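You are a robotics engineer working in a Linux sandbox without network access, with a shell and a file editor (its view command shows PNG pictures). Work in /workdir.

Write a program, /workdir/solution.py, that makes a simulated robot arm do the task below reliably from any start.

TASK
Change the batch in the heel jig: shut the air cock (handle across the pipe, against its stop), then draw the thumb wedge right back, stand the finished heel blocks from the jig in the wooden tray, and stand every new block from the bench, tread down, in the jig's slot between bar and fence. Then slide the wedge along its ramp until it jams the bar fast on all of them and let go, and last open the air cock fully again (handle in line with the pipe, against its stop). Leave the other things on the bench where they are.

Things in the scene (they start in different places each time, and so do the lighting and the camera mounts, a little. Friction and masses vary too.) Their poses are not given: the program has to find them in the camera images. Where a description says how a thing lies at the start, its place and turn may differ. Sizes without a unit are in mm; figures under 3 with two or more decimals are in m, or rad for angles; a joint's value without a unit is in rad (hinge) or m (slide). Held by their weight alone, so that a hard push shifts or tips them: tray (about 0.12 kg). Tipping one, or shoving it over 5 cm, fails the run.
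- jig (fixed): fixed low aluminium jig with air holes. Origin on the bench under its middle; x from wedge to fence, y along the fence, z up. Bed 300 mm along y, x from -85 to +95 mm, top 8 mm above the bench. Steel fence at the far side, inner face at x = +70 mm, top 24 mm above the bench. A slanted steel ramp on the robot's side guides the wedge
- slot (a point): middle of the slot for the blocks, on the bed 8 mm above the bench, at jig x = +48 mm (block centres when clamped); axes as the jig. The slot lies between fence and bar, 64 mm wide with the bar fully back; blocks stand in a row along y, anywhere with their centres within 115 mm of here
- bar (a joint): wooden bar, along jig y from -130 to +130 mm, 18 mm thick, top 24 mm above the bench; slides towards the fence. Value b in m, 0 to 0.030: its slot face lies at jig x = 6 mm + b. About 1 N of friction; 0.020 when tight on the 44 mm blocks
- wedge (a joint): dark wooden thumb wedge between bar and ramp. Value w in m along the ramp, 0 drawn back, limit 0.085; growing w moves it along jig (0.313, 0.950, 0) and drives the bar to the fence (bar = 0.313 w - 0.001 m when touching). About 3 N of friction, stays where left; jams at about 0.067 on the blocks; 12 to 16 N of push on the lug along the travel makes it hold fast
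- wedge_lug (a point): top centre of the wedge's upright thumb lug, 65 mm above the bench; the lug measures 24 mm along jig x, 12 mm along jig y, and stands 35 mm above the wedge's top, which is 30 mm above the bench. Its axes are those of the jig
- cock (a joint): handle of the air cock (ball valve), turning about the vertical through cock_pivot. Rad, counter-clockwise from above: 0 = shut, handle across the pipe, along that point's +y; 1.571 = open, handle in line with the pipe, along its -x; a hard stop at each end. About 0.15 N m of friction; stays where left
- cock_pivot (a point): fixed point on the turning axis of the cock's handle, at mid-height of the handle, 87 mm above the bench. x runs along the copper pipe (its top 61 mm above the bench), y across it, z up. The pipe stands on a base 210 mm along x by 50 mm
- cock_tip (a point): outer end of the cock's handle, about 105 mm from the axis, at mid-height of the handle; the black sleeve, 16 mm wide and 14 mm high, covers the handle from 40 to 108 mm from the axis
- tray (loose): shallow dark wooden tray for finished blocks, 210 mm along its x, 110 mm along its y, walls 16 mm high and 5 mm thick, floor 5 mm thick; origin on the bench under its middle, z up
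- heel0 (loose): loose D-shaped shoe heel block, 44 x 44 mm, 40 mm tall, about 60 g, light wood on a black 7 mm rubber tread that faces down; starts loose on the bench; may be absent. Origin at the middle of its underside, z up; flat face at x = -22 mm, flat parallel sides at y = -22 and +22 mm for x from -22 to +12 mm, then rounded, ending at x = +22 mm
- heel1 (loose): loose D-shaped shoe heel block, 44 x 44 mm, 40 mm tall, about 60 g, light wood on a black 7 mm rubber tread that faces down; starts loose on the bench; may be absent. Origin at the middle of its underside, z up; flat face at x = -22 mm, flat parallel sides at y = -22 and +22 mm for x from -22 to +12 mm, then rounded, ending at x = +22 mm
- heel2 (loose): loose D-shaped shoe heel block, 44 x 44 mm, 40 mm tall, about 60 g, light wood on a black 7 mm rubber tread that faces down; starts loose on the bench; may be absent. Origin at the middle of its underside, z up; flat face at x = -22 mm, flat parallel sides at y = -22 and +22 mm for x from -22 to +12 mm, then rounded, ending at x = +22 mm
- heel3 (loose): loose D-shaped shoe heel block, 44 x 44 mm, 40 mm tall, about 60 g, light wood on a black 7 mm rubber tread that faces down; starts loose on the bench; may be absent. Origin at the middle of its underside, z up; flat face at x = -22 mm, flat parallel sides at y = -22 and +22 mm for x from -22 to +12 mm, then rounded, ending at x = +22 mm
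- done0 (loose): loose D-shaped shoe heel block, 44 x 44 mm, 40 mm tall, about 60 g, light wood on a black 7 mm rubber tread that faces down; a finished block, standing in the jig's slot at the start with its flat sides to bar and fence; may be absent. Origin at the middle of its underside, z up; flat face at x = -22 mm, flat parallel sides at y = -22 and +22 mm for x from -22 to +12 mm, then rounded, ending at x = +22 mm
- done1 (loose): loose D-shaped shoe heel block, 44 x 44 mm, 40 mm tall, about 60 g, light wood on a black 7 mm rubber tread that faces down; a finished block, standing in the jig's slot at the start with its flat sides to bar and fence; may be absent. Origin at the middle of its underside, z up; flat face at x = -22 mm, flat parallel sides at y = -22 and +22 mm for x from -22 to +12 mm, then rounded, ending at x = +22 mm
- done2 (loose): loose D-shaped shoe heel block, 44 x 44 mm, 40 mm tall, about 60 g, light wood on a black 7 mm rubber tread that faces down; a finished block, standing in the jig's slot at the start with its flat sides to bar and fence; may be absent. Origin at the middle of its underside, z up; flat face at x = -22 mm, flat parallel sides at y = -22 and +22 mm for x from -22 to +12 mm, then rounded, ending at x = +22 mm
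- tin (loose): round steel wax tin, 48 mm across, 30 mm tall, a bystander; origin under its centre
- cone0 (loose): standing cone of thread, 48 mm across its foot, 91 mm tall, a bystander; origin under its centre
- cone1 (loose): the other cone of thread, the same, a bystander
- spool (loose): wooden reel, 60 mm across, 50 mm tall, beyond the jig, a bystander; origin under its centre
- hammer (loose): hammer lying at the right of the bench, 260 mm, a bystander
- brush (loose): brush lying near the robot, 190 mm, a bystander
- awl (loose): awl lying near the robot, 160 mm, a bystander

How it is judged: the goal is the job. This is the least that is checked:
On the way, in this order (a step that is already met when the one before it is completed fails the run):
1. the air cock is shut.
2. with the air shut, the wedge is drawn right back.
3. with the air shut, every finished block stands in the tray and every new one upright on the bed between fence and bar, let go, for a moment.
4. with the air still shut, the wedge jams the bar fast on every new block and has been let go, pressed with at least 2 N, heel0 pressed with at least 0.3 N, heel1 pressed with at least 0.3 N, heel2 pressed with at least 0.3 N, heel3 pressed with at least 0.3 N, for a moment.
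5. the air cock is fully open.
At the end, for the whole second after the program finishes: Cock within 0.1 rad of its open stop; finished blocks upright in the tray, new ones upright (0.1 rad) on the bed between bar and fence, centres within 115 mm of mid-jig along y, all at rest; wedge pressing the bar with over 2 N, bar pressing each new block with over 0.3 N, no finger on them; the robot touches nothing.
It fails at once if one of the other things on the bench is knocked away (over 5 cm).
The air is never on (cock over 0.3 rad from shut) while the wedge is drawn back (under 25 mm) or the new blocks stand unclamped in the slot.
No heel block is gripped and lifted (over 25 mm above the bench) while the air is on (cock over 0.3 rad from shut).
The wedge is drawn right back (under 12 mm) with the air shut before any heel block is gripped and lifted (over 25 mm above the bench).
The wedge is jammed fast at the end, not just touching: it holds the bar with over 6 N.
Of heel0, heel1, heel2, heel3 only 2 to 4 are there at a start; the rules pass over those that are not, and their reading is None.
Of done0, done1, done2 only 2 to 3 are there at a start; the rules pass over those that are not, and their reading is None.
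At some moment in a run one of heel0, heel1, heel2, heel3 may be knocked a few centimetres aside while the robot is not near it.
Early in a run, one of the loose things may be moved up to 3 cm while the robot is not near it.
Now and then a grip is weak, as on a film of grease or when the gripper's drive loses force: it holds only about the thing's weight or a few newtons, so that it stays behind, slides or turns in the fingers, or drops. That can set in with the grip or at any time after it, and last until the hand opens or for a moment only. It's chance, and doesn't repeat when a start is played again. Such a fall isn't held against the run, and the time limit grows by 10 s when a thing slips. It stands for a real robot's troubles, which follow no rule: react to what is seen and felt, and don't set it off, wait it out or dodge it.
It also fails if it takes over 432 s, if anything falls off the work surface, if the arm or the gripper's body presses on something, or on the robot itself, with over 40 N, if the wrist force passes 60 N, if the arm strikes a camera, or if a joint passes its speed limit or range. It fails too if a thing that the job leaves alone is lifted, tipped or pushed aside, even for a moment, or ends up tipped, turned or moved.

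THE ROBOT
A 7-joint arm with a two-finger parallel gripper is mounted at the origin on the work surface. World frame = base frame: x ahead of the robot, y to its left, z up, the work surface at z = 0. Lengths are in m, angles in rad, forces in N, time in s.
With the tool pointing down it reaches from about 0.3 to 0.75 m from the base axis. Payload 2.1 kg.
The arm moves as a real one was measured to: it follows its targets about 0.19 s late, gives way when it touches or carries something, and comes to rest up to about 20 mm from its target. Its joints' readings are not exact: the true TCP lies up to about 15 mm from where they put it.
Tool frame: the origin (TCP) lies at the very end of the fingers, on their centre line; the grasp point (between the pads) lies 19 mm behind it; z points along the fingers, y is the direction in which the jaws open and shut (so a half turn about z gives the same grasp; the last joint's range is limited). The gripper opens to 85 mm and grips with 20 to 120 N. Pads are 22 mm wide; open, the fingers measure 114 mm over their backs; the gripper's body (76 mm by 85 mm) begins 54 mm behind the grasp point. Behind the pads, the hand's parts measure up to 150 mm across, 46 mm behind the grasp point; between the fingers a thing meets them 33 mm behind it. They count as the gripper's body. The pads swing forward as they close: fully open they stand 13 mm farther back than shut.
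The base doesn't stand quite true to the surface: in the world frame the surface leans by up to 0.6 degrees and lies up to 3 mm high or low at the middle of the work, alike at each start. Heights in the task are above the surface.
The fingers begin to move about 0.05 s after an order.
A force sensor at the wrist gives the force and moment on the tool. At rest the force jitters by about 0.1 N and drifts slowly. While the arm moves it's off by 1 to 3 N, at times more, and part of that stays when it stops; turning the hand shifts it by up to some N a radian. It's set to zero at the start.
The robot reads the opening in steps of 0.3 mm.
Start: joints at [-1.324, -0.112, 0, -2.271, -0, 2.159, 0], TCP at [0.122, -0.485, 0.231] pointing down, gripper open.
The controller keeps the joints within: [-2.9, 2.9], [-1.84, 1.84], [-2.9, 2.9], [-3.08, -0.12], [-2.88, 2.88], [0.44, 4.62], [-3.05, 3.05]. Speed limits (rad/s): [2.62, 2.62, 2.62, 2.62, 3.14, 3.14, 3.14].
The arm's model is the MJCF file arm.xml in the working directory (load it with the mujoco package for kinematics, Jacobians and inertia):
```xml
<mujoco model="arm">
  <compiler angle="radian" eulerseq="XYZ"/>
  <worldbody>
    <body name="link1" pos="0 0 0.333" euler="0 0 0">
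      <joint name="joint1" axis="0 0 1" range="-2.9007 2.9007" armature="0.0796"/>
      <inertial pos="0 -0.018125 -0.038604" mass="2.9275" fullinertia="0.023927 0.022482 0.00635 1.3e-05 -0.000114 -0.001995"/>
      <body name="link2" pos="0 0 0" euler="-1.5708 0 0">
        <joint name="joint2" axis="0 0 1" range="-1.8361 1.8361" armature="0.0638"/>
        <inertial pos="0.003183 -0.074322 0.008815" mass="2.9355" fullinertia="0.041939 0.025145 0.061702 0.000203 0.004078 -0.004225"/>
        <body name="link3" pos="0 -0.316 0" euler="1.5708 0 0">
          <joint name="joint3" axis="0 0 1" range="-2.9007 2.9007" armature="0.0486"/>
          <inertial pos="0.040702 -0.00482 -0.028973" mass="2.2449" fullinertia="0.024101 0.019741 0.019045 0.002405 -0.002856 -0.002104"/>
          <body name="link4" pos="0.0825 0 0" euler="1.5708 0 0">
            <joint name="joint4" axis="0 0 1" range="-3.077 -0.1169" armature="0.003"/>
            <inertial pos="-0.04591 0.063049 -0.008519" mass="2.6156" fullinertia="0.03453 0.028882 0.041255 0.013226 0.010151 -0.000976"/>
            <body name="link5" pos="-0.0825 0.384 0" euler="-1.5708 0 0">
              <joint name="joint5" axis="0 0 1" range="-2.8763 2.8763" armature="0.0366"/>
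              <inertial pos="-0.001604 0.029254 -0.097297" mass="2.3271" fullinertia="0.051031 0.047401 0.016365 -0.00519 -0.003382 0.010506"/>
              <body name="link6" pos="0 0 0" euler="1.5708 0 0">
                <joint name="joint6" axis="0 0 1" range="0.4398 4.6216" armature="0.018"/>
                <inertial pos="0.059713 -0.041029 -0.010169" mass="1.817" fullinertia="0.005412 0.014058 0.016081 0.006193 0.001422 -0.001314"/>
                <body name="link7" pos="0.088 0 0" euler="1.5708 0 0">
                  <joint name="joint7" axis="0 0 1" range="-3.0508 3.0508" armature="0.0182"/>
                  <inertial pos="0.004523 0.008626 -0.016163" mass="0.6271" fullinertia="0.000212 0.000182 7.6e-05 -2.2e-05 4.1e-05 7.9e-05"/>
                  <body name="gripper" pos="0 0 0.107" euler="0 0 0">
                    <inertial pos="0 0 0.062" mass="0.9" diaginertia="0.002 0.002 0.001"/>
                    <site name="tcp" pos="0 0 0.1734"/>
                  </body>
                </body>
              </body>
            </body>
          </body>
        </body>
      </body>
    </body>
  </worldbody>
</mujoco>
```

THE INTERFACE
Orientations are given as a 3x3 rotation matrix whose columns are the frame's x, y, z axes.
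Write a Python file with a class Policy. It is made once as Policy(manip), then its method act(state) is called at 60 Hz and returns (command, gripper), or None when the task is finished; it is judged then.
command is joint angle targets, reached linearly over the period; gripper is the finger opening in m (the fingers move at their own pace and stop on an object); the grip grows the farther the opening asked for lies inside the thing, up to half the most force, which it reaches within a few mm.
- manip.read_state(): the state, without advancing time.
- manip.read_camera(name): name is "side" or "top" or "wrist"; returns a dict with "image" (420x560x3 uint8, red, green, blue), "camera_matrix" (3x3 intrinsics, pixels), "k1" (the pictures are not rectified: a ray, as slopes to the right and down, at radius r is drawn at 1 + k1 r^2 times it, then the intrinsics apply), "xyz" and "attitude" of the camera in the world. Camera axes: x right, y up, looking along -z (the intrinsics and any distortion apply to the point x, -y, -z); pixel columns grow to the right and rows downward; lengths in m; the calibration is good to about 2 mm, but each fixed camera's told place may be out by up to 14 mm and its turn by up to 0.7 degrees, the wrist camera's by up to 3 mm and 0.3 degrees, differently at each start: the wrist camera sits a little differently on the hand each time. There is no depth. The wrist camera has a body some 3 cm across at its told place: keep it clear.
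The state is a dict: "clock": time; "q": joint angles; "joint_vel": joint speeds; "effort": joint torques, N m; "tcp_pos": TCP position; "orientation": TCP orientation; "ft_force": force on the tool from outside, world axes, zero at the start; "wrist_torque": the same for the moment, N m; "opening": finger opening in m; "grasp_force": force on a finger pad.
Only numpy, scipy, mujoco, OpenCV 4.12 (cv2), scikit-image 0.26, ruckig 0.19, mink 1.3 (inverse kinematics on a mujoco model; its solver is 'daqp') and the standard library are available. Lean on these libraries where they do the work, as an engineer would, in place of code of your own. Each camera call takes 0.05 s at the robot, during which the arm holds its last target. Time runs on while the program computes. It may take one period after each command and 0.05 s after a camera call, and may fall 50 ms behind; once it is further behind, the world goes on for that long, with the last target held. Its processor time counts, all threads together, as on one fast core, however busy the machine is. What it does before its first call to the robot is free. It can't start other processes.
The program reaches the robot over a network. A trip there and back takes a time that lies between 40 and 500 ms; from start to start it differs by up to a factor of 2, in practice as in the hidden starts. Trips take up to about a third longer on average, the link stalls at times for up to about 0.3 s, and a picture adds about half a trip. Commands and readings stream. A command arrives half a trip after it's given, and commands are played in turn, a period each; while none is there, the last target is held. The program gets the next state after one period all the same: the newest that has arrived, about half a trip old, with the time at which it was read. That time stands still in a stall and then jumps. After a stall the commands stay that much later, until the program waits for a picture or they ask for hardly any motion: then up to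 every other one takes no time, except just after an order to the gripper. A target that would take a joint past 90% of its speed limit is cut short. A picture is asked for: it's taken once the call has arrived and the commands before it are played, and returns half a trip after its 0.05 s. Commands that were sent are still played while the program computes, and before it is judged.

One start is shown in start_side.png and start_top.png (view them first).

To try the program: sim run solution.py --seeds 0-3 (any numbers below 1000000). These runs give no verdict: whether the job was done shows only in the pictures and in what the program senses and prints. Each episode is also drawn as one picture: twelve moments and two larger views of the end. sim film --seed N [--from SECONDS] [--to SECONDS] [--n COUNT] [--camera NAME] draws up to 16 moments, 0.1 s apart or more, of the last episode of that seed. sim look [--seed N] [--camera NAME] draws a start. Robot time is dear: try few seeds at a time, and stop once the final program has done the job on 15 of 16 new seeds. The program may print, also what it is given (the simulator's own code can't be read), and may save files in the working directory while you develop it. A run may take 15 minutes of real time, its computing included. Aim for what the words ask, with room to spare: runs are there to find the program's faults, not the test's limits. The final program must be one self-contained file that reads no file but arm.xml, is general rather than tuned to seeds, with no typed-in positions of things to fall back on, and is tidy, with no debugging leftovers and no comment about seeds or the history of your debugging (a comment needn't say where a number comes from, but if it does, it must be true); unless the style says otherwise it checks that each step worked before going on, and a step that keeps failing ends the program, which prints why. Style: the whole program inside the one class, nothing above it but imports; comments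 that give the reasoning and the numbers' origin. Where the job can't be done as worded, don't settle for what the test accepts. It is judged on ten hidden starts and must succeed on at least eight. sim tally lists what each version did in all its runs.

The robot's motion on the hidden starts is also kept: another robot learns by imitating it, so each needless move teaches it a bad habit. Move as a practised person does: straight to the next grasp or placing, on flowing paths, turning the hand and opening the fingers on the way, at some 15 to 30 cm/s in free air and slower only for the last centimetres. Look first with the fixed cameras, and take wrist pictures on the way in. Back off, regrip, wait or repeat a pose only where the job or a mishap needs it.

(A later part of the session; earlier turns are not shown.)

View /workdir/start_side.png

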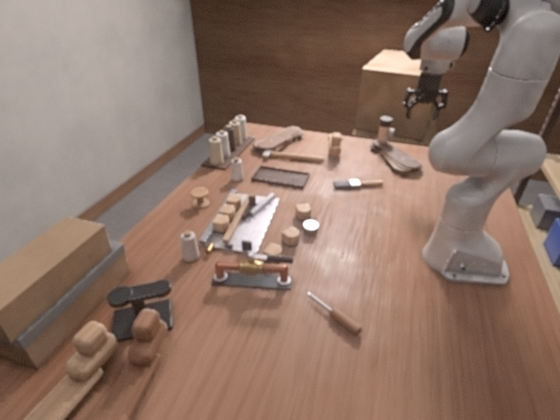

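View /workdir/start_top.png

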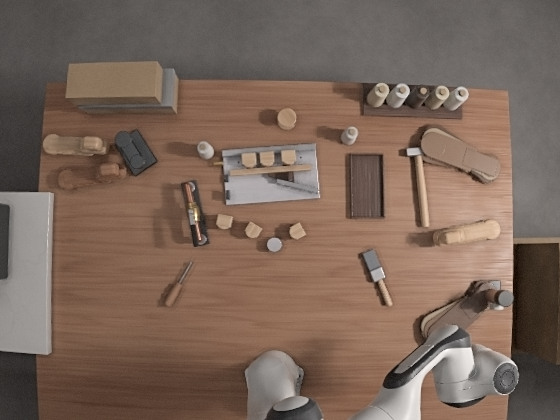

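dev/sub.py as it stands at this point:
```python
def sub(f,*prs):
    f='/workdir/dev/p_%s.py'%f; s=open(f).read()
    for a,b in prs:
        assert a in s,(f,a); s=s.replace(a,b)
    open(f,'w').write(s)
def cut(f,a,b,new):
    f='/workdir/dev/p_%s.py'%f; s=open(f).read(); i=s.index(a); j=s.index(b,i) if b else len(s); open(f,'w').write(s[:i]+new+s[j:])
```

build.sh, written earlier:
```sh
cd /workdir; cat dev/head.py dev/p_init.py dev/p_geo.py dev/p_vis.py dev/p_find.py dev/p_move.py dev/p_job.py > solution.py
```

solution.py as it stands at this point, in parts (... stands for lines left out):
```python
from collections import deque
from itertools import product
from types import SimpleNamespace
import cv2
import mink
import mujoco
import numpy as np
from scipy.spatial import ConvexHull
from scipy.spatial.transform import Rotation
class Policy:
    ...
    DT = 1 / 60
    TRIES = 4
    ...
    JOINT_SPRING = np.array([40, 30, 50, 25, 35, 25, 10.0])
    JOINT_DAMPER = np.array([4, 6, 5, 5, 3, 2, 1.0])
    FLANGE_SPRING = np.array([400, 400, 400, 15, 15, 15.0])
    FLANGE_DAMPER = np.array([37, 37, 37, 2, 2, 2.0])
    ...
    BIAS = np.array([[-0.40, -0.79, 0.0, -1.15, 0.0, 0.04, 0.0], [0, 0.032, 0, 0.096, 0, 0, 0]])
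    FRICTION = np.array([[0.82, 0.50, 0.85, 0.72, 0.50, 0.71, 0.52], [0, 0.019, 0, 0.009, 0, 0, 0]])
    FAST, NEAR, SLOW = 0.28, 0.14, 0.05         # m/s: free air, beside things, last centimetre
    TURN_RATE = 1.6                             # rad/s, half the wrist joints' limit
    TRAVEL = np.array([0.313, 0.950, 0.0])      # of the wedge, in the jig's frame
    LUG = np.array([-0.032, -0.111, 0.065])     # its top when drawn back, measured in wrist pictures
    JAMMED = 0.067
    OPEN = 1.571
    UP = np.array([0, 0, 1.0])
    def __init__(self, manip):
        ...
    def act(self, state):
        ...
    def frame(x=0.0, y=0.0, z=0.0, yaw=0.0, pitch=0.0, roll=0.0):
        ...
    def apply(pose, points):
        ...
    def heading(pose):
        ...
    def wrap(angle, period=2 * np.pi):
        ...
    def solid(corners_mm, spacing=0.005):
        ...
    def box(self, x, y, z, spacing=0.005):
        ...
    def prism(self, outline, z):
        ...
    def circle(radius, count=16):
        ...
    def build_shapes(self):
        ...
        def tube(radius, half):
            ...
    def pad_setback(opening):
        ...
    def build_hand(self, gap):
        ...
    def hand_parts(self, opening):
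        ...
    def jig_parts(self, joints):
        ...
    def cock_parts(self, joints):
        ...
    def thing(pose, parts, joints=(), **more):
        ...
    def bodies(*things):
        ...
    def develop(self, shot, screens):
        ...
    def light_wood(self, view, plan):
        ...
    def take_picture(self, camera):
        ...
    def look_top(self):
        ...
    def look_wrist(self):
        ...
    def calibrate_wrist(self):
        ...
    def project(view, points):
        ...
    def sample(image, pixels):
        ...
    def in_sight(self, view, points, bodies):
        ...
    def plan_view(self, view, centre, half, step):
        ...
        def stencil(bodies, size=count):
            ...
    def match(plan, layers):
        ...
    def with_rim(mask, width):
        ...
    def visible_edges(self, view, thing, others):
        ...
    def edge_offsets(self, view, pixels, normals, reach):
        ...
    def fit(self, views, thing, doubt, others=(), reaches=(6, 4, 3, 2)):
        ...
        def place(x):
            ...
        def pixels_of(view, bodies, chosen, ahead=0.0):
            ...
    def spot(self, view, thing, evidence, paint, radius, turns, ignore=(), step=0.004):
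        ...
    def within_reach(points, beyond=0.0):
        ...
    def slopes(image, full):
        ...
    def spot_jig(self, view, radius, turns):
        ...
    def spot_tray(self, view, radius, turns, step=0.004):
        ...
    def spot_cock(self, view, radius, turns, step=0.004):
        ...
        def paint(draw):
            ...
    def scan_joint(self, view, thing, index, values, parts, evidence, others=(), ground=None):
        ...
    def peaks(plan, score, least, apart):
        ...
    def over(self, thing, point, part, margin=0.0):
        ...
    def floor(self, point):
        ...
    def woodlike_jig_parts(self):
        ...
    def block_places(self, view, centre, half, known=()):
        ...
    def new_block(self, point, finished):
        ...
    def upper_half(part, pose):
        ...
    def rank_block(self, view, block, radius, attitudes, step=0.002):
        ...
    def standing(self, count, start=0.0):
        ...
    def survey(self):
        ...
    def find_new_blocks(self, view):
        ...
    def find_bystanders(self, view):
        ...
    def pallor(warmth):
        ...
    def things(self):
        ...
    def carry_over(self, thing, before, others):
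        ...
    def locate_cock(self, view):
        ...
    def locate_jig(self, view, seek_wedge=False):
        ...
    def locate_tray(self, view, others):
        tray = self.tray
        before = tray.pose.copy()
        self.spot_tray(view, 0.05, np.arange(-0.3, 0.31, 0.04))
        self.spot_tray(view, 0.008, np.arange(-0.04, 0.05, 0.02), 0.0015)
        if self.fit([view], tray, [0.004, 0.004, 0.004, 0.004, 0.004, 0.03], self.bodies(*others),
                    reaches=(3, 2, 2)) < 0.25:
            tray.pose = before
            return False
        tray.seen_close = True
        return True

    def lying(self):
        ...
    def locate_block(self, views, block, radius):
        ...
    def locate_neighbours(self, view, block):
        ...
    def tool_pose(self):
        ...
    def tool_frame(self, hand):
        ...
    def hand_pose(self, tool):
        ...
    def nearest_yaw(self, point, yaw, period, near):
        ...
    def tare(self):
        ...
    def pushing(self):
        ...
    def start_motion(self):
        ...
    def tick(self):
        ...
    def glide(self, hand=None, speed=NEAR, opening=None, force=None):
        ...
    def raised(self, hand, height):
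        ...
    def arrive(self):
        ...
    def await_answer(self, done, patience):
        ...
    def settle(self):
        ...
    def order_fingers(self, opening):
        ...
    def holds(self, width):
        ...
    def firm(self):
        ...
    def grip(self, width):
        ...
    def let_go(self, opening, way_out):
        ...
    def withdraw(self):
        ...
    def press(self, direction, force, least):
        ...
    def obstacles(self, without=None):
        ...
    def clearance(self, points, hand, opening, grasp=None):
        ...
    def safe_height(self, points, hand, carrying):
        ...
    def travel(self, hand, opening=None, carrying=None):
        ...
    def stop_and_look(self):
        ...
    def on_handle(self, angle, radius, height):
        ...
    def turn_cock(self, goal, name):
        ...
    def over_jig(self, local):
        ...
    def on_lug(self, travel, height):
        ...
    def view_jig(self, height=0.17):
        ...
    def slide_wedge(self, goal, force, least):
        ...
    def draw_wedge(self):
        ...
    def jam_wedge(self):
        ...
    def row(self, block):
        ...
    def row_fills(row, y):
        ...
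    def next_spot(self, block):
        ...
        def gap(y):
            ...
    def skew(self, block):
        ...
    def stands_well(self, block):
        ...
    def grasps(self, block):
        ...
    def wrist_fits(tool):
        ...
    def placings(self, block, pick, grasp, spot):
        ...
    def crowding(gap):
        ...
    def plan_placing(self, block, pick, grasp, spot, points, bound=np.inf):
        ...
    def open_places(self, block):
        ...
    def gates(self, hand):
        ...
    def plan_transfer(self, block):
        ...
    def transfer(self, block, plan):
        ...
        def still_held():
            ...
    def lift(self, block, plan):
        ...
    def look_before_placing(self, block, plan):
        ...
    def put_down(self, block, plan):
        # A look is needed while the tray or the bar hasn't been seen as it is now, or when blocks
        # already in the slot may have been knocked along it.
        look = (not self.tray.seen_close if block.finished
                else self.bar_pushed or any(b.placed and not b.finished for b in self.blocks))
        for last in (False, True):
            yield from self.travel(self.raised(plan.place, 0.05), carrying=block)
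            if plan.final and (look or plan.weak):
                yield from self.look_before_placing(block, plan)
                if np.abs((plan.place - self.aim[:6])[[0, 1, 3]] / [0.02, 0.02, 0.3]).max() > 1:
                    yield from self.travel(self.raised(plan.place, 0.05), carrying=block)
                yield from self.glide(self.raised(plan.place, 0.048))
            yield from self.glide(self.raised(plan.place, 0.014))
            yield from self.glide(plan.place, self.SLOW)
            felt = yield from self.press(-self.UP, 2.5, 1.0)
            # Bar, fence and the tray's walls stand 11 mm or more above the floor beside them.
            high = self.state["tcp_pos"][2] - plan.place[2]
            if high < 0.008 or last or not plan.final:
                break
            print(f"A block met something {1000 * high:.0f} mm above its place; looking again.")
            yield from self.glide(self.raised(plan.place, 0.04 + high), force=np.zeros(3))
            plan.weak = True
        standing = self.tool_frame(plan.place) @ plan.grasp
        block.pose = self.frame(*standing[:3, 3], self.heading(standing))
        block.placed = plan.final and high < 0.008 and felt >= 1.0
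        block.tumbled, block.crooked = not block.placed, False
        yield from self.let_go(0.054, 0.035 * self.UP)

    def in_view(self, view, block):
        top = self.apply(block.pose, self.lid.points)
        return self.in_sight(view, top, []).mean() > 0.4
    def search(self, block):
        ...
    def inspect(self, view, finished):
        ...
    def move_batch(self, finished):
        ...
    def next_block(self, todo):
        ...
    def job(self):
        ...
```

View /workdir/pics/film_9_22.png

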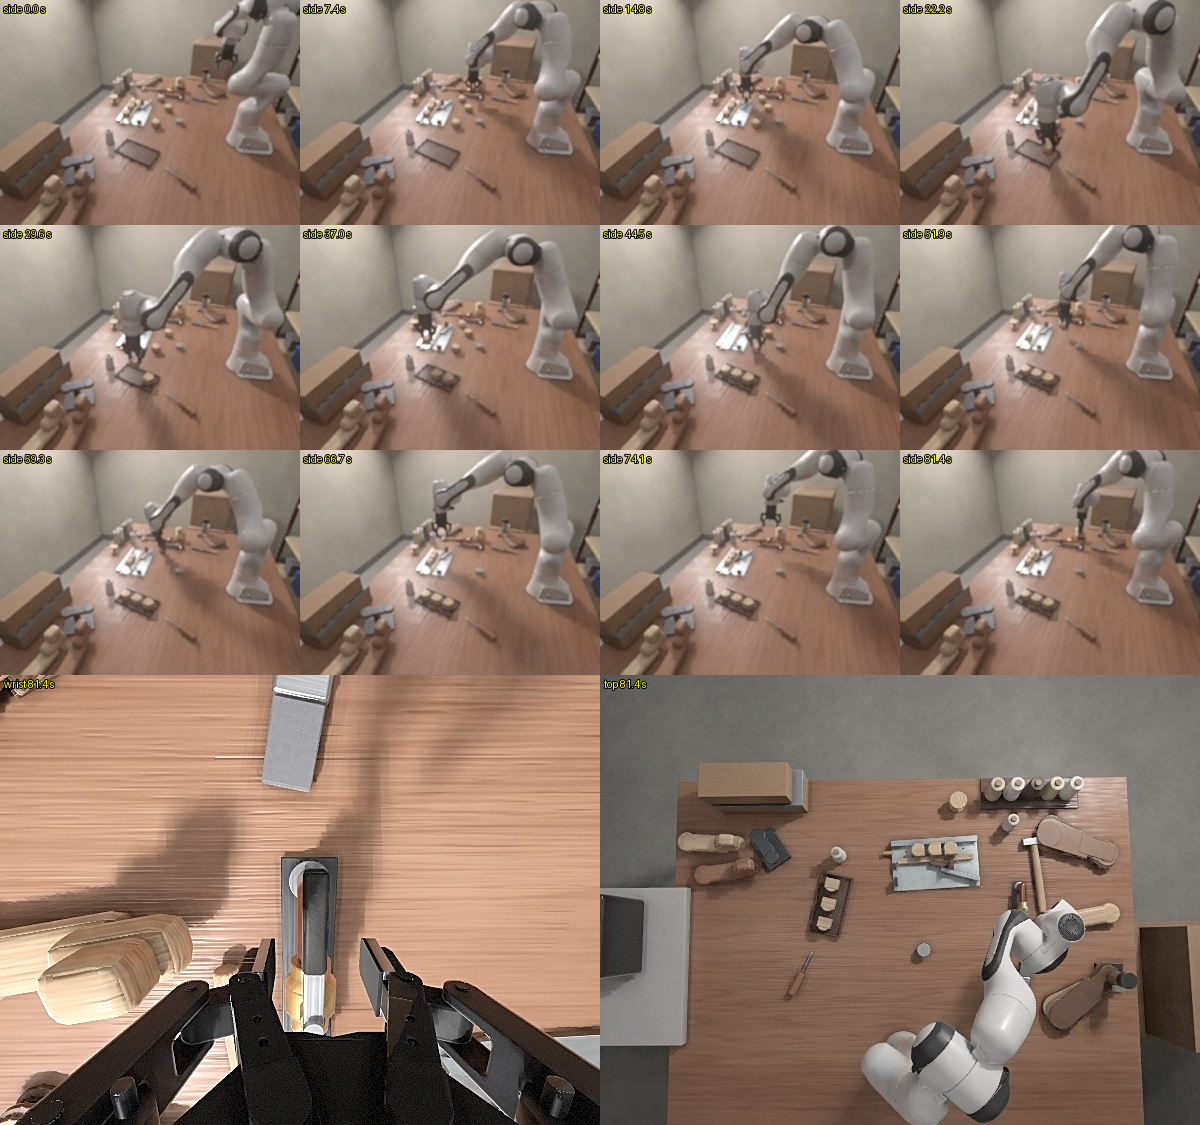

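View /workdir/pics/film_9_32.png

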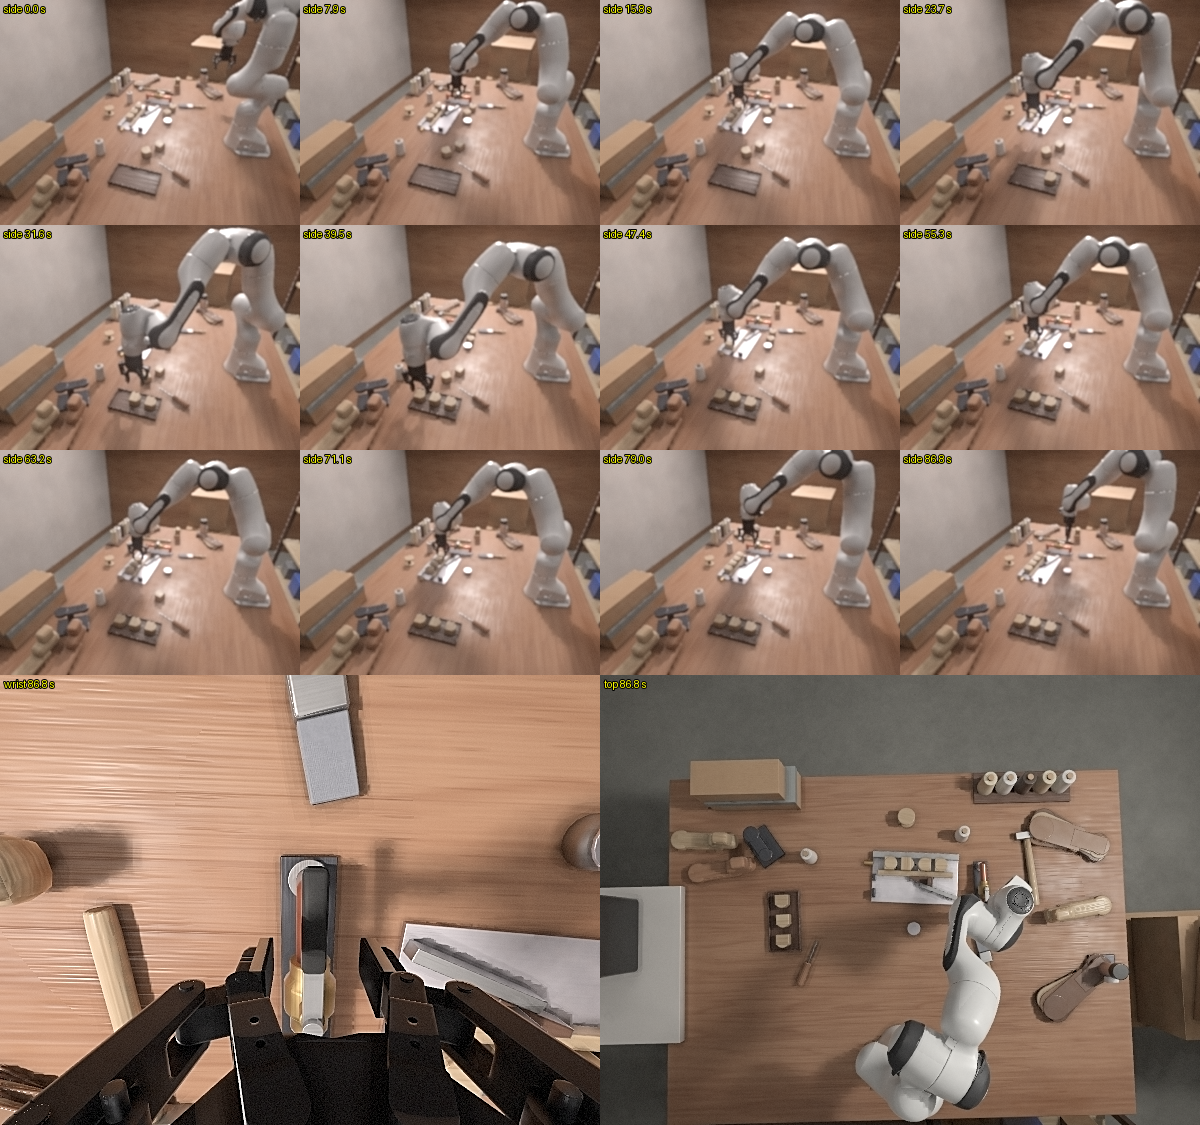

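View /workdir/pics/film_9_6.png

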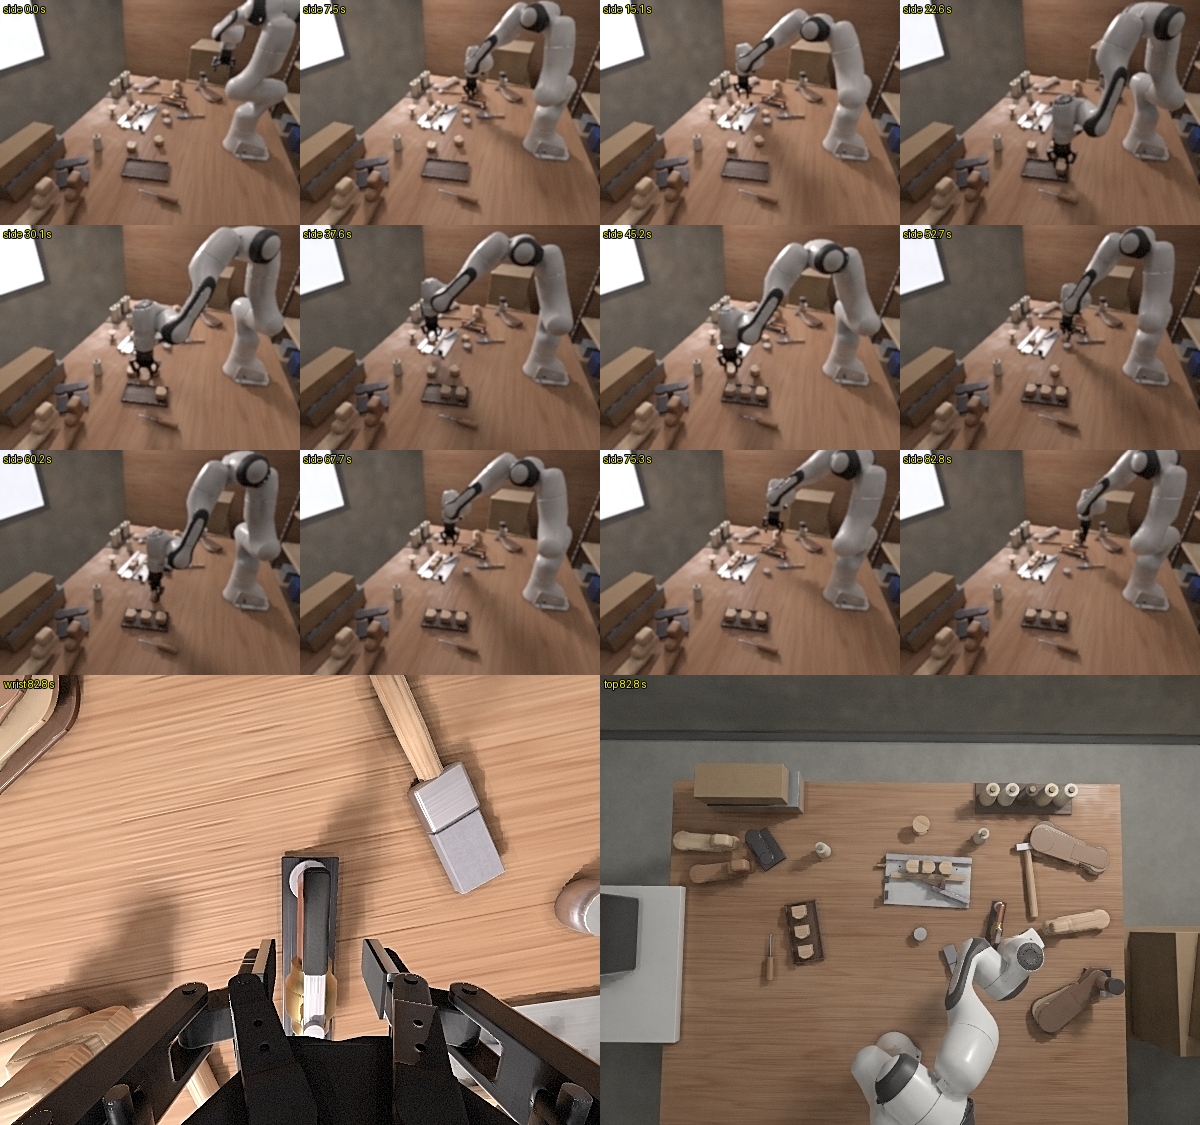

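```bash
cd /workdir && cat dev/show.py | head -70; for r in 241112 244835 244829 244863 244807; do echo == $r; python dev/show.py $r ef | grep -E "PRESS|GRIP|fit.?,? 0,? 5|'fit', 0, 5" | cut -c1-170; done
```

```text
import sys; sys.path[:0]=['dev','.']
import pickle,glob,numpy as np,cv2
from solution import Policy; from off import overlay; from plot import plot
def load(k):
    f=sorted(glob.glob('data/run_*.pkl'))[int(k)] if len(str(k))<4 else glob.glob(f'data/run_*{k}.pkl')[0]
    return pickle.load(open(f,'rb'))
class M:
    def read_state(s): return s.p['state']
    def read_camera(s,n): return s.p['shot']
def restore(P,snap):
    T=[]
    for i,d in enumerate(snap):
        d={k:(v.copy() if isinstance(v,np.ndarray) else v) for k,v in d.items()}
        parts=[P.jig_parts,P.tray_parts,P.cock_parts][i] if i<3 else [P.wood,P.tread] if 'finished' in d else [P.cone if d['tall'] else P.disc]
        T.append(P.thing(d.pop('pose'),parts,d.pop('joints'),**d))
    P.jig,P.tray,P.cock=T[:3]; P.blocks=[t for t in T if hasattr(t,'finished')]; P.bystanders=[t for t in T[3:] if not hasattr(t,'finished')]
def setup(P,p,key,by):
    P.manip.p=p; P.wrist_correction=p['wc']; P.top_correction=p['tc']; P.block_yellow=by; P.state=p['state']; restore(P,p[key])
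    return P.look_top() if p['name']=='top' else P.look_wrist()
if __name__=='__main__':
    log,pics,ev,by=load(sys.argv[1]); mode=sys.argv[2]
    if 'e' in mode:
        for e in ev:
            if 'f' in mode or e[2]!='fit': print(*e)
    if 'p' in mode:
        P=Policy(M()); out=[]; sel=[int(a) for a in sys.argv[3:]] or [0]+list(range(2,len(pics))); sc=1 if len(sel)>6 else 2 if len(sel)<5 else 1.2
        for i in sel:
            p=pics[i]; v=setup(P,p,'after',by); v2=overlay(P,v,p['shot']['image'],P.things(),2); v2=cv2.resize(v2,None,fx=sc/2*.85,fy=sc/2*.85,interpolation=cv2.INTER_AREA)
            cv2.putText(v2,'%d %.1f'%(i,p['state']['clock']),(5,20),0,.6,(255,255,255),2); out.append(v2)
        n={1:4,2:2,1.2:3}[sc]; out+=[out[0]*0]*(-len(out)%n); cv2.imwrite('m0.png',np.vstack([np.hstack(out[i:i+n]) for i in range(0,len(out),n)]))
    if 't' in mode:
        t=np.array([l[0]['clock'] for l in log]); k=(t>=float(sys.argv[3]))&(t<=float(sys.argv[4])) if len(sys.argv)>3 else t>-1; log=[l for l,a in zip(log,k) if a]; t=t[k]
        G=lambda n:np.array([l[0][n] for l in log]); X=G('tcp_pos'); A=np.array([l[3] for l in log]); R=G('orientation')
        v=np.linalg.norm(X[6:]-X[:-6],axis=1)/np.maximum(t[6:]-t[:-6],.05)
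        plot([('xy',t,np.c_[X[:,:2],A[:,:2]]),('z',t,np.c_[X[:,2],A[:,2]]),('speed',t[3:-3],v),('yaw',t,np.c_[np.unwrap(np.arctan2(R[:,1,0],R[:,0,0])),A[:,3:5]]),('tilt',t,R[:,:2,2]),('F',t,G('ft_force')),('open',t,np.c_[G('opening'),A[:,6],G('grasp_force')/1000])],'m1.png',H=220)
== 241112
6.98 2 GRIP 0.016 True 0.0148 59.5 ([-0.1, 0.5, 0.4], [-0.001, 0.001, 0.004]) [-1.7, 1.2, -2.4]
8.73 2 PRESS 6 8.3 ([-3.7, -4.5, 1.8], [0.006, -0.006, -0.009]) [7.6, 4.5, -1.8]
13.43 3 GRIP 0.024 True 0.0226 58.7 ([-0.8, 0.2, 0.3], [0.001, -0.001, -0.002]) [4.8, -1.2, -2.1]
14.96 3 PRESS 8 8.6 ([-0.7, 1.1, -0.1], [0.001, -0.0, -0.0]) [-3.2, -8.0, 0.3]
18.86 4 GRIP 0.044 True 0.0425 61.3 ([-0.5, 0.7, 0.7], [0.0, 0.0, -0.002]) [4.4, -1.5, 0.8]
21.77 5 fit 0 5 0.51 [576.5, -271.9, 3.3] -0.244 1.0 []
23.18 5 PRESS 2.5 2.6 ([0.2, -0.2, 1.6], [0.006, -0.001, -0.001]) [0.9, -0.5, -2.6]
27.82 6 GRIP 0.044 True 0.0425 61.5 ([-1.2, 0.2, 1.6], [0.001, -0.002, -0.005]) [1.5, -0.0, 0.6]
31.06 6 PRESS 2.5 2.0 ([-0.8, 0.6, 1.2], [0.001, -0.001, -0.002]) [0.3, -0.6, -2.0]
32.77 7 fit 0 5 0.56 [576.0, -272.0, 3.8] -0.246 1.0 []
36.19 8 GRIP 0.044 True 0.0428 62.6 ([-1.1, -0.2, 1.6], [0.0, -0.0, -0.0]) [0.8, -0.1, -0.6]
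38.77 8 PRESS 2.5 4.7 ([0.3, -0.5, 3.0], [0.002, -0.002, -0.001]) [1.4, -0.3, -4.7]
43.12 9 GRIP 0.044 True 0.0428 62.8 ([0.5, -1.0, 2.1], [0.0, -0.003, -0.002]) [0.4, -1.0, -0.7]
46.19 9 PRESS 2.5 4.1 ([-0.4, 0.1, 2.9], [-0.004, -0.0, -0.003]) [1.6, 0.2, -4.1]
51.31 10 GRIP 0.044 True 0.0425 60.7 ([1.1, -0.1, 2.7], [0.001, -0.004, 0.004]) [-0.4, 0.0, -1.3]
54.49 10 PRESS 2.5 2.4 ([-0.2, 0.1, 1.0], [-0.003, -0.0, -0.003]) [0.4, 0.0, -2.4]
58.12 11 GRIP 0.024 True 0.0226 58.6 ([-0.8, 0.6, 0.3], [-0.001, 0.002, -0.002]) [4.5, -2.4, -3.9]
59.92 11 PRESS 14 12.8 ([0.3, 2.7, 1.3], [-0.0, 0.002, 0.001]) [6.7, 10.9, -1.2]
66.43 13 GRIP 0.016 True 0.0151 60.1 ([-1.0, -1.3, 0.1], [-0.001, -0.003, -0.004]) [2.2, 1.1, -4.8]
68.78 13 PRESS 6 9.1 ([2.2, 5.6, -1.2], [-0.003, -0.01, 0.006]) [1.1, -9.1, 1.6]
== 244835
5.82 2 GRIP 0.016 True 0.0148 59.0 ([-1.1, 0.4, 0.5], [0.0, 0.001, 0.0]) [2.0, -3.0, -4.9]
7.64 2 PRESS 6 7.6 ([-1.6, 0.8, 1.1], [0.005, -0.002, 0.001]) [7.7, 0.5, -2.1]
11.89 3 GRIP 0.024 True 0.0226 59.1 ([-1.3, -0.7, 0.2], [-0.002, -0.001, -0.003]) [3.3, 1.8, -2.2]
13.62 3 PRESS 8 7.5 ([-1.2, 0.1, 0.1], [-0.002, -0.001, -0.001]) [-0.5, -7.6, -0.2]
17.35 4 GRIP 0.044 True 0.0425 61.9 ([-0.5, -1.1, 0.9], [-0.0, -0.001, -0.002]) [5.4, 0.1, -1.0]
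21.12 5 fit 0 5 0.68 [433.9, 405.3, 6.5] -0.214 1.0 []
22.73 5 PRESS 2.5 3.2 ([-1.6, -3.4, -3.7], [-0.001, -0.009, -0.004]) [0.9, 1.0, -3.2]
27.73 6 GRIP 0.044 True 0.0425 60.9 ([-0.2, -0.2, 0.8], [0.0, 0.001, -0.001]) [4.8, 0.9, 0.7]
31.05 6 PRESS 2.5 2.4 ([-2.1, -1.9, -3.2], [-0.002, -0.007, -0.006]) [1.2, 0.6, -2.4]
36.17 7 GRIP 0.044 True 0.0425 60.8 ([-0.3, -0.5, 1.3], [0.0, -0.002, -0.002]) [3.7, -0.8, -0.2]
39.47 7 PRESS 2.5 3.3 ([-2.0, -0.6, -2.1], [-0.002, -0.004, -0.008]) [0.8, 0.0, -3.3]
45.23 9 GRIP 0.044 True 0.0428 62.1 ([0.8, -0.4, 1.9], [-0.0, -0.002, 0.002]) [0.1, 0.3, -1.1]
48.08 9 PRESS 2.5 5.7 ([0.4, -0.2, 4.9], [-0.003, -0.0, -0.001]) [2.1, 0.3, -5.7]
52.17 10 GRIP 0.044 True 0.0428 62.8 ([0.7, -0.7, 2.2], [-0.001, -0.002, 0.003]) [-0.4, -0.2, -0.7]
55.89 11 PRESS 2.5 3.8 ([-0.3, -0.1, 1.1], [-0.002, -0.0, -0.001]) [0.6, 0.5, -3.8]
61.34 12 GRIP 0.044 True 0.0422 60.7 ([0.3, 2.3, 1.1], [-0.001, 0.004, -0.004]) [-0.5, -0.1, -0.9]
65.45 13 PRESS 2.5 3.9 ([-1.0, 0.8, 1.3], [-0.003, 0.004, -0.002]) [0.9, -1.6, -3.9]
71.15 15 GRIP 0.044 True 0.0428 62.9 ([1.7, -1.0, 1.8], [0.002, -0.004, 0.002]) [0.3, -0.4, 0.0]
74.39 16 PRESS 2.5 3.3 ([-0.9, -0.5, -0.8], [0.0, -0.002, -0.003]) [0.8, 0.4, -3.3]
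78.69 17 GRIP 0.024 True 0.0223 59.0 ([-1.3, 0.5, 0.6], [0.0, 0.0, -0.003]) [3.0, 1.2, 1.4]
80.63 17 PRESS 15 14.4 ([-0.7, 2.7, 1.3], [0.0, -0.0, -0.0]) [4.1, 13.8, -1.4]
86.38 19 GRIP 0.016 True 0.0148 59.7 ([-0.2, -0.1, 0.6], [0.002, -0.002, 0.0]) [1.8, 0.9, -4.4]
88.72 19 PRESS 6 9.2 ([2.1, 5.2, 0.4], [-0.002, -0.0, -0.003]) [1.1, -9.2, -1.1]
== 244829
5.61 2 GRIP 0.016 True 0.0148 59.2 ([-0.5, 0.4, 0.5], [0.001, 0.001, -0.0]) [1.4, -3.8, -6.4]
7.85 2 PRESS 6 8.4 ([-1.7, 0.1, 1.3], [0.002, 0.0, 0.003]) [8.4, -0.5, -0.7]
12.09 3 GRIP 0.024 True 0.0226 59.1 ([-0.7, 0.1, 0.3], [-0.002, 0.002, -0.001]) [3.1, -0.9, -2.7]
13.75 3 PRESS 8 7.9 ([-1.6, -0.6, 0.2], [-0.003, 0.001, -0.001]) [-0.8, -7.9, -0.1]
17.57 4 GRIP 0.044 True 0.0425 61.6 ([-0.7, -0.2, 0.2], [-0.001, 0.002, -0.002]) [1.1, -0.2, 0.6]
21.23 5 fit 0 5 0.5 [511.5, 251.9, 3.2] -0.224 1.0 []
22.86 5 PRESS 2.5 6.0 ([-1.8, -1.9, -0.3], [-0.002, -0.003, -0.005]) [2.7, 2.2, -6.0]
27.52 6 GRIP 0.044 True 0.0425 62.2 ([-0.7, 0.6, 0.8], [-0.002, 0.004, -0.002]) [5.0, -0.4, -2.3]
30.52 6 PRESS 2.5 3.4 ([-2.1, -0.5, 1.2], [-0.004, -0.0, -0.006]) [1.5, 0.9, -3.4]
35.32 7 GRIP 0.044 True 0.0425 62.2 ([-0.6, -0.2, 0.7], [-0.002, 0.002, -0.001]) [5.2, -0.8, -2.2]
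38.57 7 PRESS 2.5 4.4 ([-1.8, 0.3, 1.3], [-0.003, 0.002, -0.007]) [1.7, 0.9, -4.4]
44.0 9 GRIP 0.044 True 0.043 61.3 ([-0.6, 0.0, 1.7], [-0.002, 0.002, 0.001]) [-0.4, 0.8, 0.2]
46.58 9 PRESS 2.5 2.6 ([2.1, 1.4, 3.7], [0.001, 0.005, 0.001]) [1.1, -0.7, -2.6]
50.83 10 GRIP 0.044 True 0.043 61.8 ([0.1, 0.1, 2.2], [-0.002, 0.003, 0.001]) [-0.8, -0.2, -0.1]
54.67 11 PRESS 2.5 3.7 ([-0.6, 0.1, 0.3], [-0.0, 0.002, -0.002]) [1.4, -0.4, -3.7]
59.63 12 GRIP 0.044 True 0.0425 60.5 ([0.6, 1.7, 0.8], [-0.003, 0.006, -0.002]) [-0.2, -0.1, -0.7]
63.64 13 PRESS 2.5 3.1 ([-1.4, 1.0, -1.5], [-0.003, 0.005, -0.003]) [1.0, -1.3, -3.1]
67.83 14 GRIP 0.024 True 0.0223 59.8 ([-2.1, -1.3, 0.4], [-0.0, -0.004, -0.006]) [2.6, -0.1, -1.3]
69.84 14 PRESS 15 13.8 ([-0.7, 1.2, 1.5], [-0.0, -0.003, -0.001]) [4.4, 13.1, -1.0]
75.85 16 GRIP 0.016 True 0.0151 59.1 ([-0.2, 0.1, 0.4], [-0.001, 0.001, 0.001]) [1.5, -1.1, -2.4]
78.17 16 PRESS 6 9.1 ([2.5, 5.2, 0.1], [-0.002, -0.001, 0.001]) [-0.5, -9.1, 0.5]
== 244863
5.24 2 GRIP 0.016 True 0.0151 58.0 ([-0.5, 0.5, 0.5], [0.005, 0.001, -0.001]) [4.2, -3.3, -4.1]
7.01 2 PRESS 6 8.7 ([-3.2, 0.6, 1.3], [0.003, 0.003, -0.001]) [8.7, 0.7, -1.1]
10.91 3 GRIP 0.024 True 0.0226 58.7 ([-0.5, -0.2, 1.4], [-0.001, 0.002, 0.0]) [3.5, 1.1, -4.1]
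12.58 3 PRESS 8 8.6 ([-0.7, -0.1, 1.2], [-0.001, 0.001, 0.001]) [-3.2, -7.9, 1.3]
16.11 4 GRIP 0.044 True 0.0425 62.2 ([-0.8, 0.3, 0.8], [-0.003, 0.004, -0.002]) [2.2, 0.1, -0.8]
19.78 5 fit 0 5 0.68 [444.2, 393.7, 1.5] 0.019 1.0 []
21.23 5 PRESS 2.5 6.9 ([-0.5, -1.4, 1.8], [-0.002, -0.002, -0.004]) [1.0, 1.7, -6.9]
25.93 6 GRIP 0.044 True 0.0425 61.9 ([-0.8, 0.2, 0.9], [-0.001, 0.003, -0.003]) [5.3, 1.3, -1.5]
28.73 7 fit 0 5 0.72 [443.7, 392.4, 0.0] 0.02 1.0 []
30.28 7 PRESS 2.5 7.7 ([-0.2, -1.7, 5.9], [0.001, -0.005, 0.001]) [2.5, 2.5, -7.7]
34.99 8 GRIP 0.044 True 0.0425 62.3 ([-0.6, 1.2, 1.3], [-0.002, 0.005, -0.002]) [5.2, -1.3, -1.7]
38.38 8 PRESS 2.5 6.8 ([-0.0, -0.8, 5.8], [-0.003, 0.0, -0.004]) [2.4, 1.7, -6.8]
44.21 10 GRIP 0.044 True 0.0428 62.6 ([0.7, -0.6, 2.0], [-0.001, -0.003, -0.001]) [0.4, -0.1, -0.9]
47.07 10 PRESS 2.5 3.5 ([0.5, 0.4, 1.9], [-0.019, 0.001, -0.003]) [1.6, 0.2, -3.5]
51.09 11 GRIP 0.044 True 0.0428 62.7 ([-0.4, -0.1, 2.3], [-0.001, 0.002, 0.001]) [-0.3, 0.4, 0.4]
54.47 12 PRESS 2.5 4.9 ([-0.8, -0.1, 1.8], [-0.001, 0.001, -0.002]) [0.9, -0.3, -4.9]
58.58 13 GRIP 0.044 True 0.0428 62.9 ([0.6, 0.5, 2.4], [-0.001, -0.001, 0.004]) [-0.1, 0.2, 0.1]
62.23 14 PRESS 2.5 2.8 ([-1.3, 0.0, -0.4], [-0.001, 0.001, -0.003]) [0.7, 0.1, -2.8]
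66.53 15 GRIP 0.044 True 0.0428 62.8 ([0.9, -0.6, 2.6], [-0.001, -0.003, 0.004]) [-0.2, 0.1, -0.4]
70.78 16 PRESS 2.5 3.0 ([-0.9, 0.5, -0.3], [-0.001, 0.002, -0.002]) [0.8, 0.2, -3.0]
74.72 17 GRIP 0.024 True 0.0223 58.9 ([-1.0, 1.2, 0.7], [-0.001, 0.002, -0.001]) [3.0, 0.4, -0.9]
76.61 17 PRESS 15 14.2 ([0.7, 5.8, 1.7], [-0.0, 0.002, 0.001]) [6.2, 12.9, -0.7]
81.52 19 GRIP 0.016 True 0.0148 59.7 ([-0.1, 0.1, 0.8], [0.001, 0.0, 0.001]) [1.2, 0.1, -4.7]
83.72 19 PRESS 6 9.6 ([3.7, 5.1, 0.4], [-0.001, -0.004, -0.002]) [-1.5, -9.7, 0.2]
== 244807
5.39 2 GRIP 0.016 True 0.0148 59.1 ([-0.6, 0.8, 0.6], [0.001, 0.0, -0.0]) [0.6, -2.7, -6.1]
7.47 2 PRESS 6 8.2 ([-2.3, 0.5, 1.6], [0.001, -0.001, 0.002]) [8.0, -1.7, -1.4]
11.7 3 GRIP 0.024 True 0.0226 59.1 ([-0.9, -0.6, -0.0], [0.0, -0.001, -0.001]) [2.8, 0.2, -3.5]
13.44 3 PRESS 8 7.2 ([-1.7, -0.2, -0.2], [-0.001, -0.001, -0.001]) [-3.3, -6.4, 3.3]
17.27 4 GRIP 0.044 True 0.0425 61.8 ([-0.5, -0.6, 0.8], [-0.001, -0.0, -0.001]) [2.0, -0.1, -1.0]
21.12 5 fit 0 5 0.51 [419.5, 319.9, 2.0] 0.172 1.0 []
22.7 5 PRESS 2.5 7.1 ([-1.3, -2.6, -0.2], [-0.001, -0.003, -0.004]) [2.5, 2.2, -7.1]
27.68 6 GRIP 0.044 True 0.0425 61.5 ([-0.3, -0.2, 1.4], [-0.0, 0.001, -0.001]) [4.4, -0.6, -1.2]
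31.04 6 PRESS 2.5 4.7 ([-0.5, -1.5, 2.1], [-0.002, -0.002, -0.003]) [1.9, 1.6, -4.7]
36.06 7 GRIP 0.044 True 0.0425 61.8 ([-0.6, 0.3, 1.4], [0.0, 0.001, -0.002]) [4.5, -1.2, -2.4]
39.48 7 PRESS 2.5 3.7 ([-0.2, -1.4, 2.9], [-0.002, -0.002, -0.003]) [1.0, 0.8, -3.7]
44.63 9 GRIP 0.044 True 0.0428 63.4 ([0.7, -0.1, 2.0], [-0.003, 0.0, 0.001]) [-0.2, -0.3, -0.7]
47.38 9 PRESS 2.5 2.9 ([-0.2, 0.5, 1.5], [0.0, 0.0, -0.002]) [1.1, -0.4, -2.9]
51.89 10 GRIP 0.044 True 0.0428 62.9 ([-0.5, -0.2, 2.0], [-0.0, 0.001, 0.001]) [-0.0, -0.3, -1.1]
55.77 11 PRESS 2.5 4.0 ([-0.8, -0.3, 0.9], [-0.001, 0.0, -0.002]) [0.8, -0.6, -4.0]
60.26 12 GRIP 0.044 True 0.0428 62.8 ([-0.7, -0.8, 1.7], [-0.002, -0.001, -0.001]) [-0.4, -0.0, -1.2]
64.56 13 PRESS 2.5 3.6 ([-0.6, 0.4, 0.9], [-0.0, 0.001, -0.002]) [1.3, -0.9, -3.6]
68.73 14 GRIP 0.024 True 0.0223 60.0 ([-2.4, 0.7, 0.2], [-0.001, 0.002, -0.004]) [2.6, -1.2, -3.3]
71.72 14 PRESS 15 15.1 ([-1.7, 1.0, 1.7], [-0.001, 0.003, -0.001]) [6.3, 13.7, -1.7]
77.2 16 GRIP 0.016 True 0.0148 59.2 ([-0.4, 0.3, 0.6], [-0.001, 0.001, 0.001]) [1.1, -0.4, -3.7]
79.53 16 PRESS 6 9.6 ([3.6, 4.4, 0.1], [-0.001, -0.004, -0.001]) [-3.1, -9.2, -0.1]
```

```bash
cd /workdir && cat > /tmp/e.py <<'E'
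import sys; sys.path.insert(0,'dev')
from sub import *
sub('find',("""        if self.fit([view], tray, [0.004, 0.004, 0.004, 0.004, 0.004, 0.03], self.bodies(*others),
                    reaches=(3, 2, 2)) < 0.25:""","""        doubt = [0.004, 0.004, 0.0005 if tray.seen_close else 0.004, 0.004, 0.004, 0.03]
        if self.fit([view], tray, doubt, self.bodies(*others), reaches=(3, 2, 2)) < 0.25:"""))
sub('job',("""        standing = self.tool_frame(plan.place) @ plan.grasp
        block.pose = self.frame(*standing[:3, 3], self.heading(standing))
        block.placed = plan.final and high < 0.008 and felt >= 1.0
        block.tumbled, block.crooked = not block.placed, False
""","""        standing = self.tool_frame(plan.place) @ plan.grasp
        block.pose = self.frame(*standing[:3, 3], self.heading(standing))
        block.placed = plan.final and high < 0.008 and felt >= 1.0
        block.tumbled, block.crooked = not block.placed, False
        if block.placed and block.finished and not plan.weak:
            # Touch gives the tray's height better than a picture from above does.
            self.tray.pose[2, 3] += high
            block.pose[2, 3] += high
"""))
E
python /tmp/e.py && sh dev/build.sh
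cat dev/dbg.py > dev/probe.py; cat >> dev/probe.py <<'E'
Dbg=Policy
class Policy(Dbg):
    def turn_cock(s,goal,name):
        if goal:
            for b in [b for b in s.blocks if not b.finished]:
                l=s.apply(np.linalg.inv(s.jig.pose),b.pose[:3,3])
                pick=s.over_jig([0.048,l[1],0.031])
                yield from s.travel(s.raised(pick,0.05),0.054)
                yield from s.settle(); s.tare()
                yield from s.glide(pick,0.08)
                yield from s.grip(0.044)
                yield from s.settle()
                p0=s.state['tcp_pos'].copy(); f0=s.jig.pose[:3,:3].T@s.pushing()
                yield from s.glide(force=7*s.UP-s.jig.pose[:3,0]*f0[0])
                yield from s.settle(); yield from s.settle()
                print('PROBE y %.0f turn %.2f rise %.1f mm force'%(l[1]*1000,s.wrap(s.heading(b.pose)-s.heading(s.jig.pose)),1000*(s.state['tcp_pos'][2]-p0[2])),np.round(s.jig.pose[:3,:3].T@s.pushing(),1),'before',np.round(f0,1),s.state['grasp_force'])
                yield from s.glide(force=-6*s.UP); yield from s.settle()
                yield from s.let_go(0.054,0.04*s.UP)
        yield from super().turn_cock(goal,name)
E
cat > dev/inject.txt <<'E'
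Dbg=Policy
class Policy(Dbg):
    drop_at=None; drops=0; rng=None
    def lift(s,b,p):
        if s.rng is None: s.rng=np.random.default_rng(int(abs(s.jig.pose[1,3])*1e6))
        if s.drops<3 and s.rng.random()<0.5: s.drop_at=len(s.log)+int(s.rng.uniform(45,130)); s.drops+=1
        yield from super().lift(b,p)
    def transfer(s,b,p):
        s.note('transfer',[k is b for k in s.blocks].index(True),b.tumbled)
        yield from super().transfer(b,p)
    def act(s,st):
        r=super().act(st)
        if r is not None and s.drop_at is not None and 0<=len(s.log)-s.drop_at<14:
            if len(s.log)==s.drop_at: print('INJECT',round(st['clock'],1),np.round(s.aim[:3],3)); s.note('INJECT')
            return r[0],max(r[1],0.052)
        return r
E
echo 'cat dev/dbg.py dev/inject.txt > dev/drop.py' >> dev/build.sh; sh dev/build.sh
(sim run dev/probe.py --seeds 22,32 > /tmp/a.txt 2>&1; sim run dev/drop.py --seeds 11,12 > /tmp/b.txt 2>&1); cat /tmp/a.txt /tmp/b.txt
```

```text
seed 22: ran (105.48 s, 3.29 s of it while the program computed)
  peaks (forces smoothed over 0.04 s; joint_speed as a share of its limit): {'wrist_N': 14.26, 'joint_speed': 0.44}
  printed:
    A block slipped out of the fingers; looking for it.
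    PROBE y 1 turn 1.57 rise 0.1 mm force [ 2.4 -0.9  0.5] before [ 3.2 -0.4 -2.5] 65.7547165453434
    PROBE y -53 turn -1.59 rise 0.2 mm force [ 3.  -0.3  0.8] before [ 1.5  0.3 -1.4] 61.09746515750885
    PROBE y 58 turn 1.56 rise 0.1 mm force [ 2.1 -0.8  0.4] before [ 2.4 -0.6 -2.3] 63.89519289135933
    Batch changed in 104 s.
    data/run_17992247740.pkl trip 0.32 wc [-1.2  0.1  0.3]
seed 32: ran (109.1 s, 3.0 s of it while the program computed)
  peaks (forces smoothed over 0.04 s; joint_speed as a share of its limit): {'wrist_N': 14.13, 'joint_speed': 0.53}
  printed:
    PROBE y 84 turn -1.60 rise 0.1 mm force [ 1.1 -0.1  0.9] before [ 2.1 -0.1 -2.5] 64.6760581433773
    PROBE y -30 turn 1.56 rise 0.1 mm force [ 2.1 -0.3  0.1] before [ 3.  -0.4 -3. ] 65.04967734217644
    PROBE y -88 turn -1.57 rise 0.1 mm force [ 1.7 -0.7  0.2] before [ 2.4 -0.5 -2.4] 64.4247704744339
    PROBE y 26 turn -1.53 rise 0.1 mm force [1.6 0.7 0.3] before [ 2.5  0.8 -3.1] 64.61789980530739
    Batch changed in 107 s.
    data/run_17992247729.pkl trip 0.21 wc [-0.1 -0.6  2.1]
seed 22 drawn, picture: /workdir/pics/film_11_22.png
seed 32 drawn, picture: /workdir/pics/film_11_32.png
2 run
seed 11: ran (87.97 s, 3.18 s of it while the program computed)
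  peaks (forces smoothed over 0.04 s; joint_speed as a share of its limit): {'wrist_N': 14.07, 'joint_speed': 0.71}
  printed:
    INJECT 37.2 [ 0.624 -0.045  0.085]
    A block slipped out of the fingers; looking for it.
    INJECT 54.5 [ 0.583 -0.024  0.09 ]
    A block slipped out of the fingers; looking for it.
    Batch changed in 86 s.
    data/run_17992249417.pkl trip 0.36 wc [-2.4  0.3  0.5]
seed 12: ran (32.95 s, 2.58 s of it while the program computed)
  peaks (forces smoothed over 0.04 s; joint_speed as a share of its limit): {'wrist_N': 9.34, 'joint_speed': 0.84}
  printed:
    INJECT 21.6 [ 0.513 -0.16   0.109]
    A block slipped out of the fingers; looking for it.
    The grip on a block isn't firm; looking again.
    Stopped at 30 s: there is no room for the fingers at a block
    data/run_17992249357.pkl trip 0.31 wc [ 0.8 -0.5  2.8]
seed 11 drawn, picture: /workdir/pics/film_13_11.png
seed 12 drawn, picture: /workdir/pics/film_13_12.png
2 run
```

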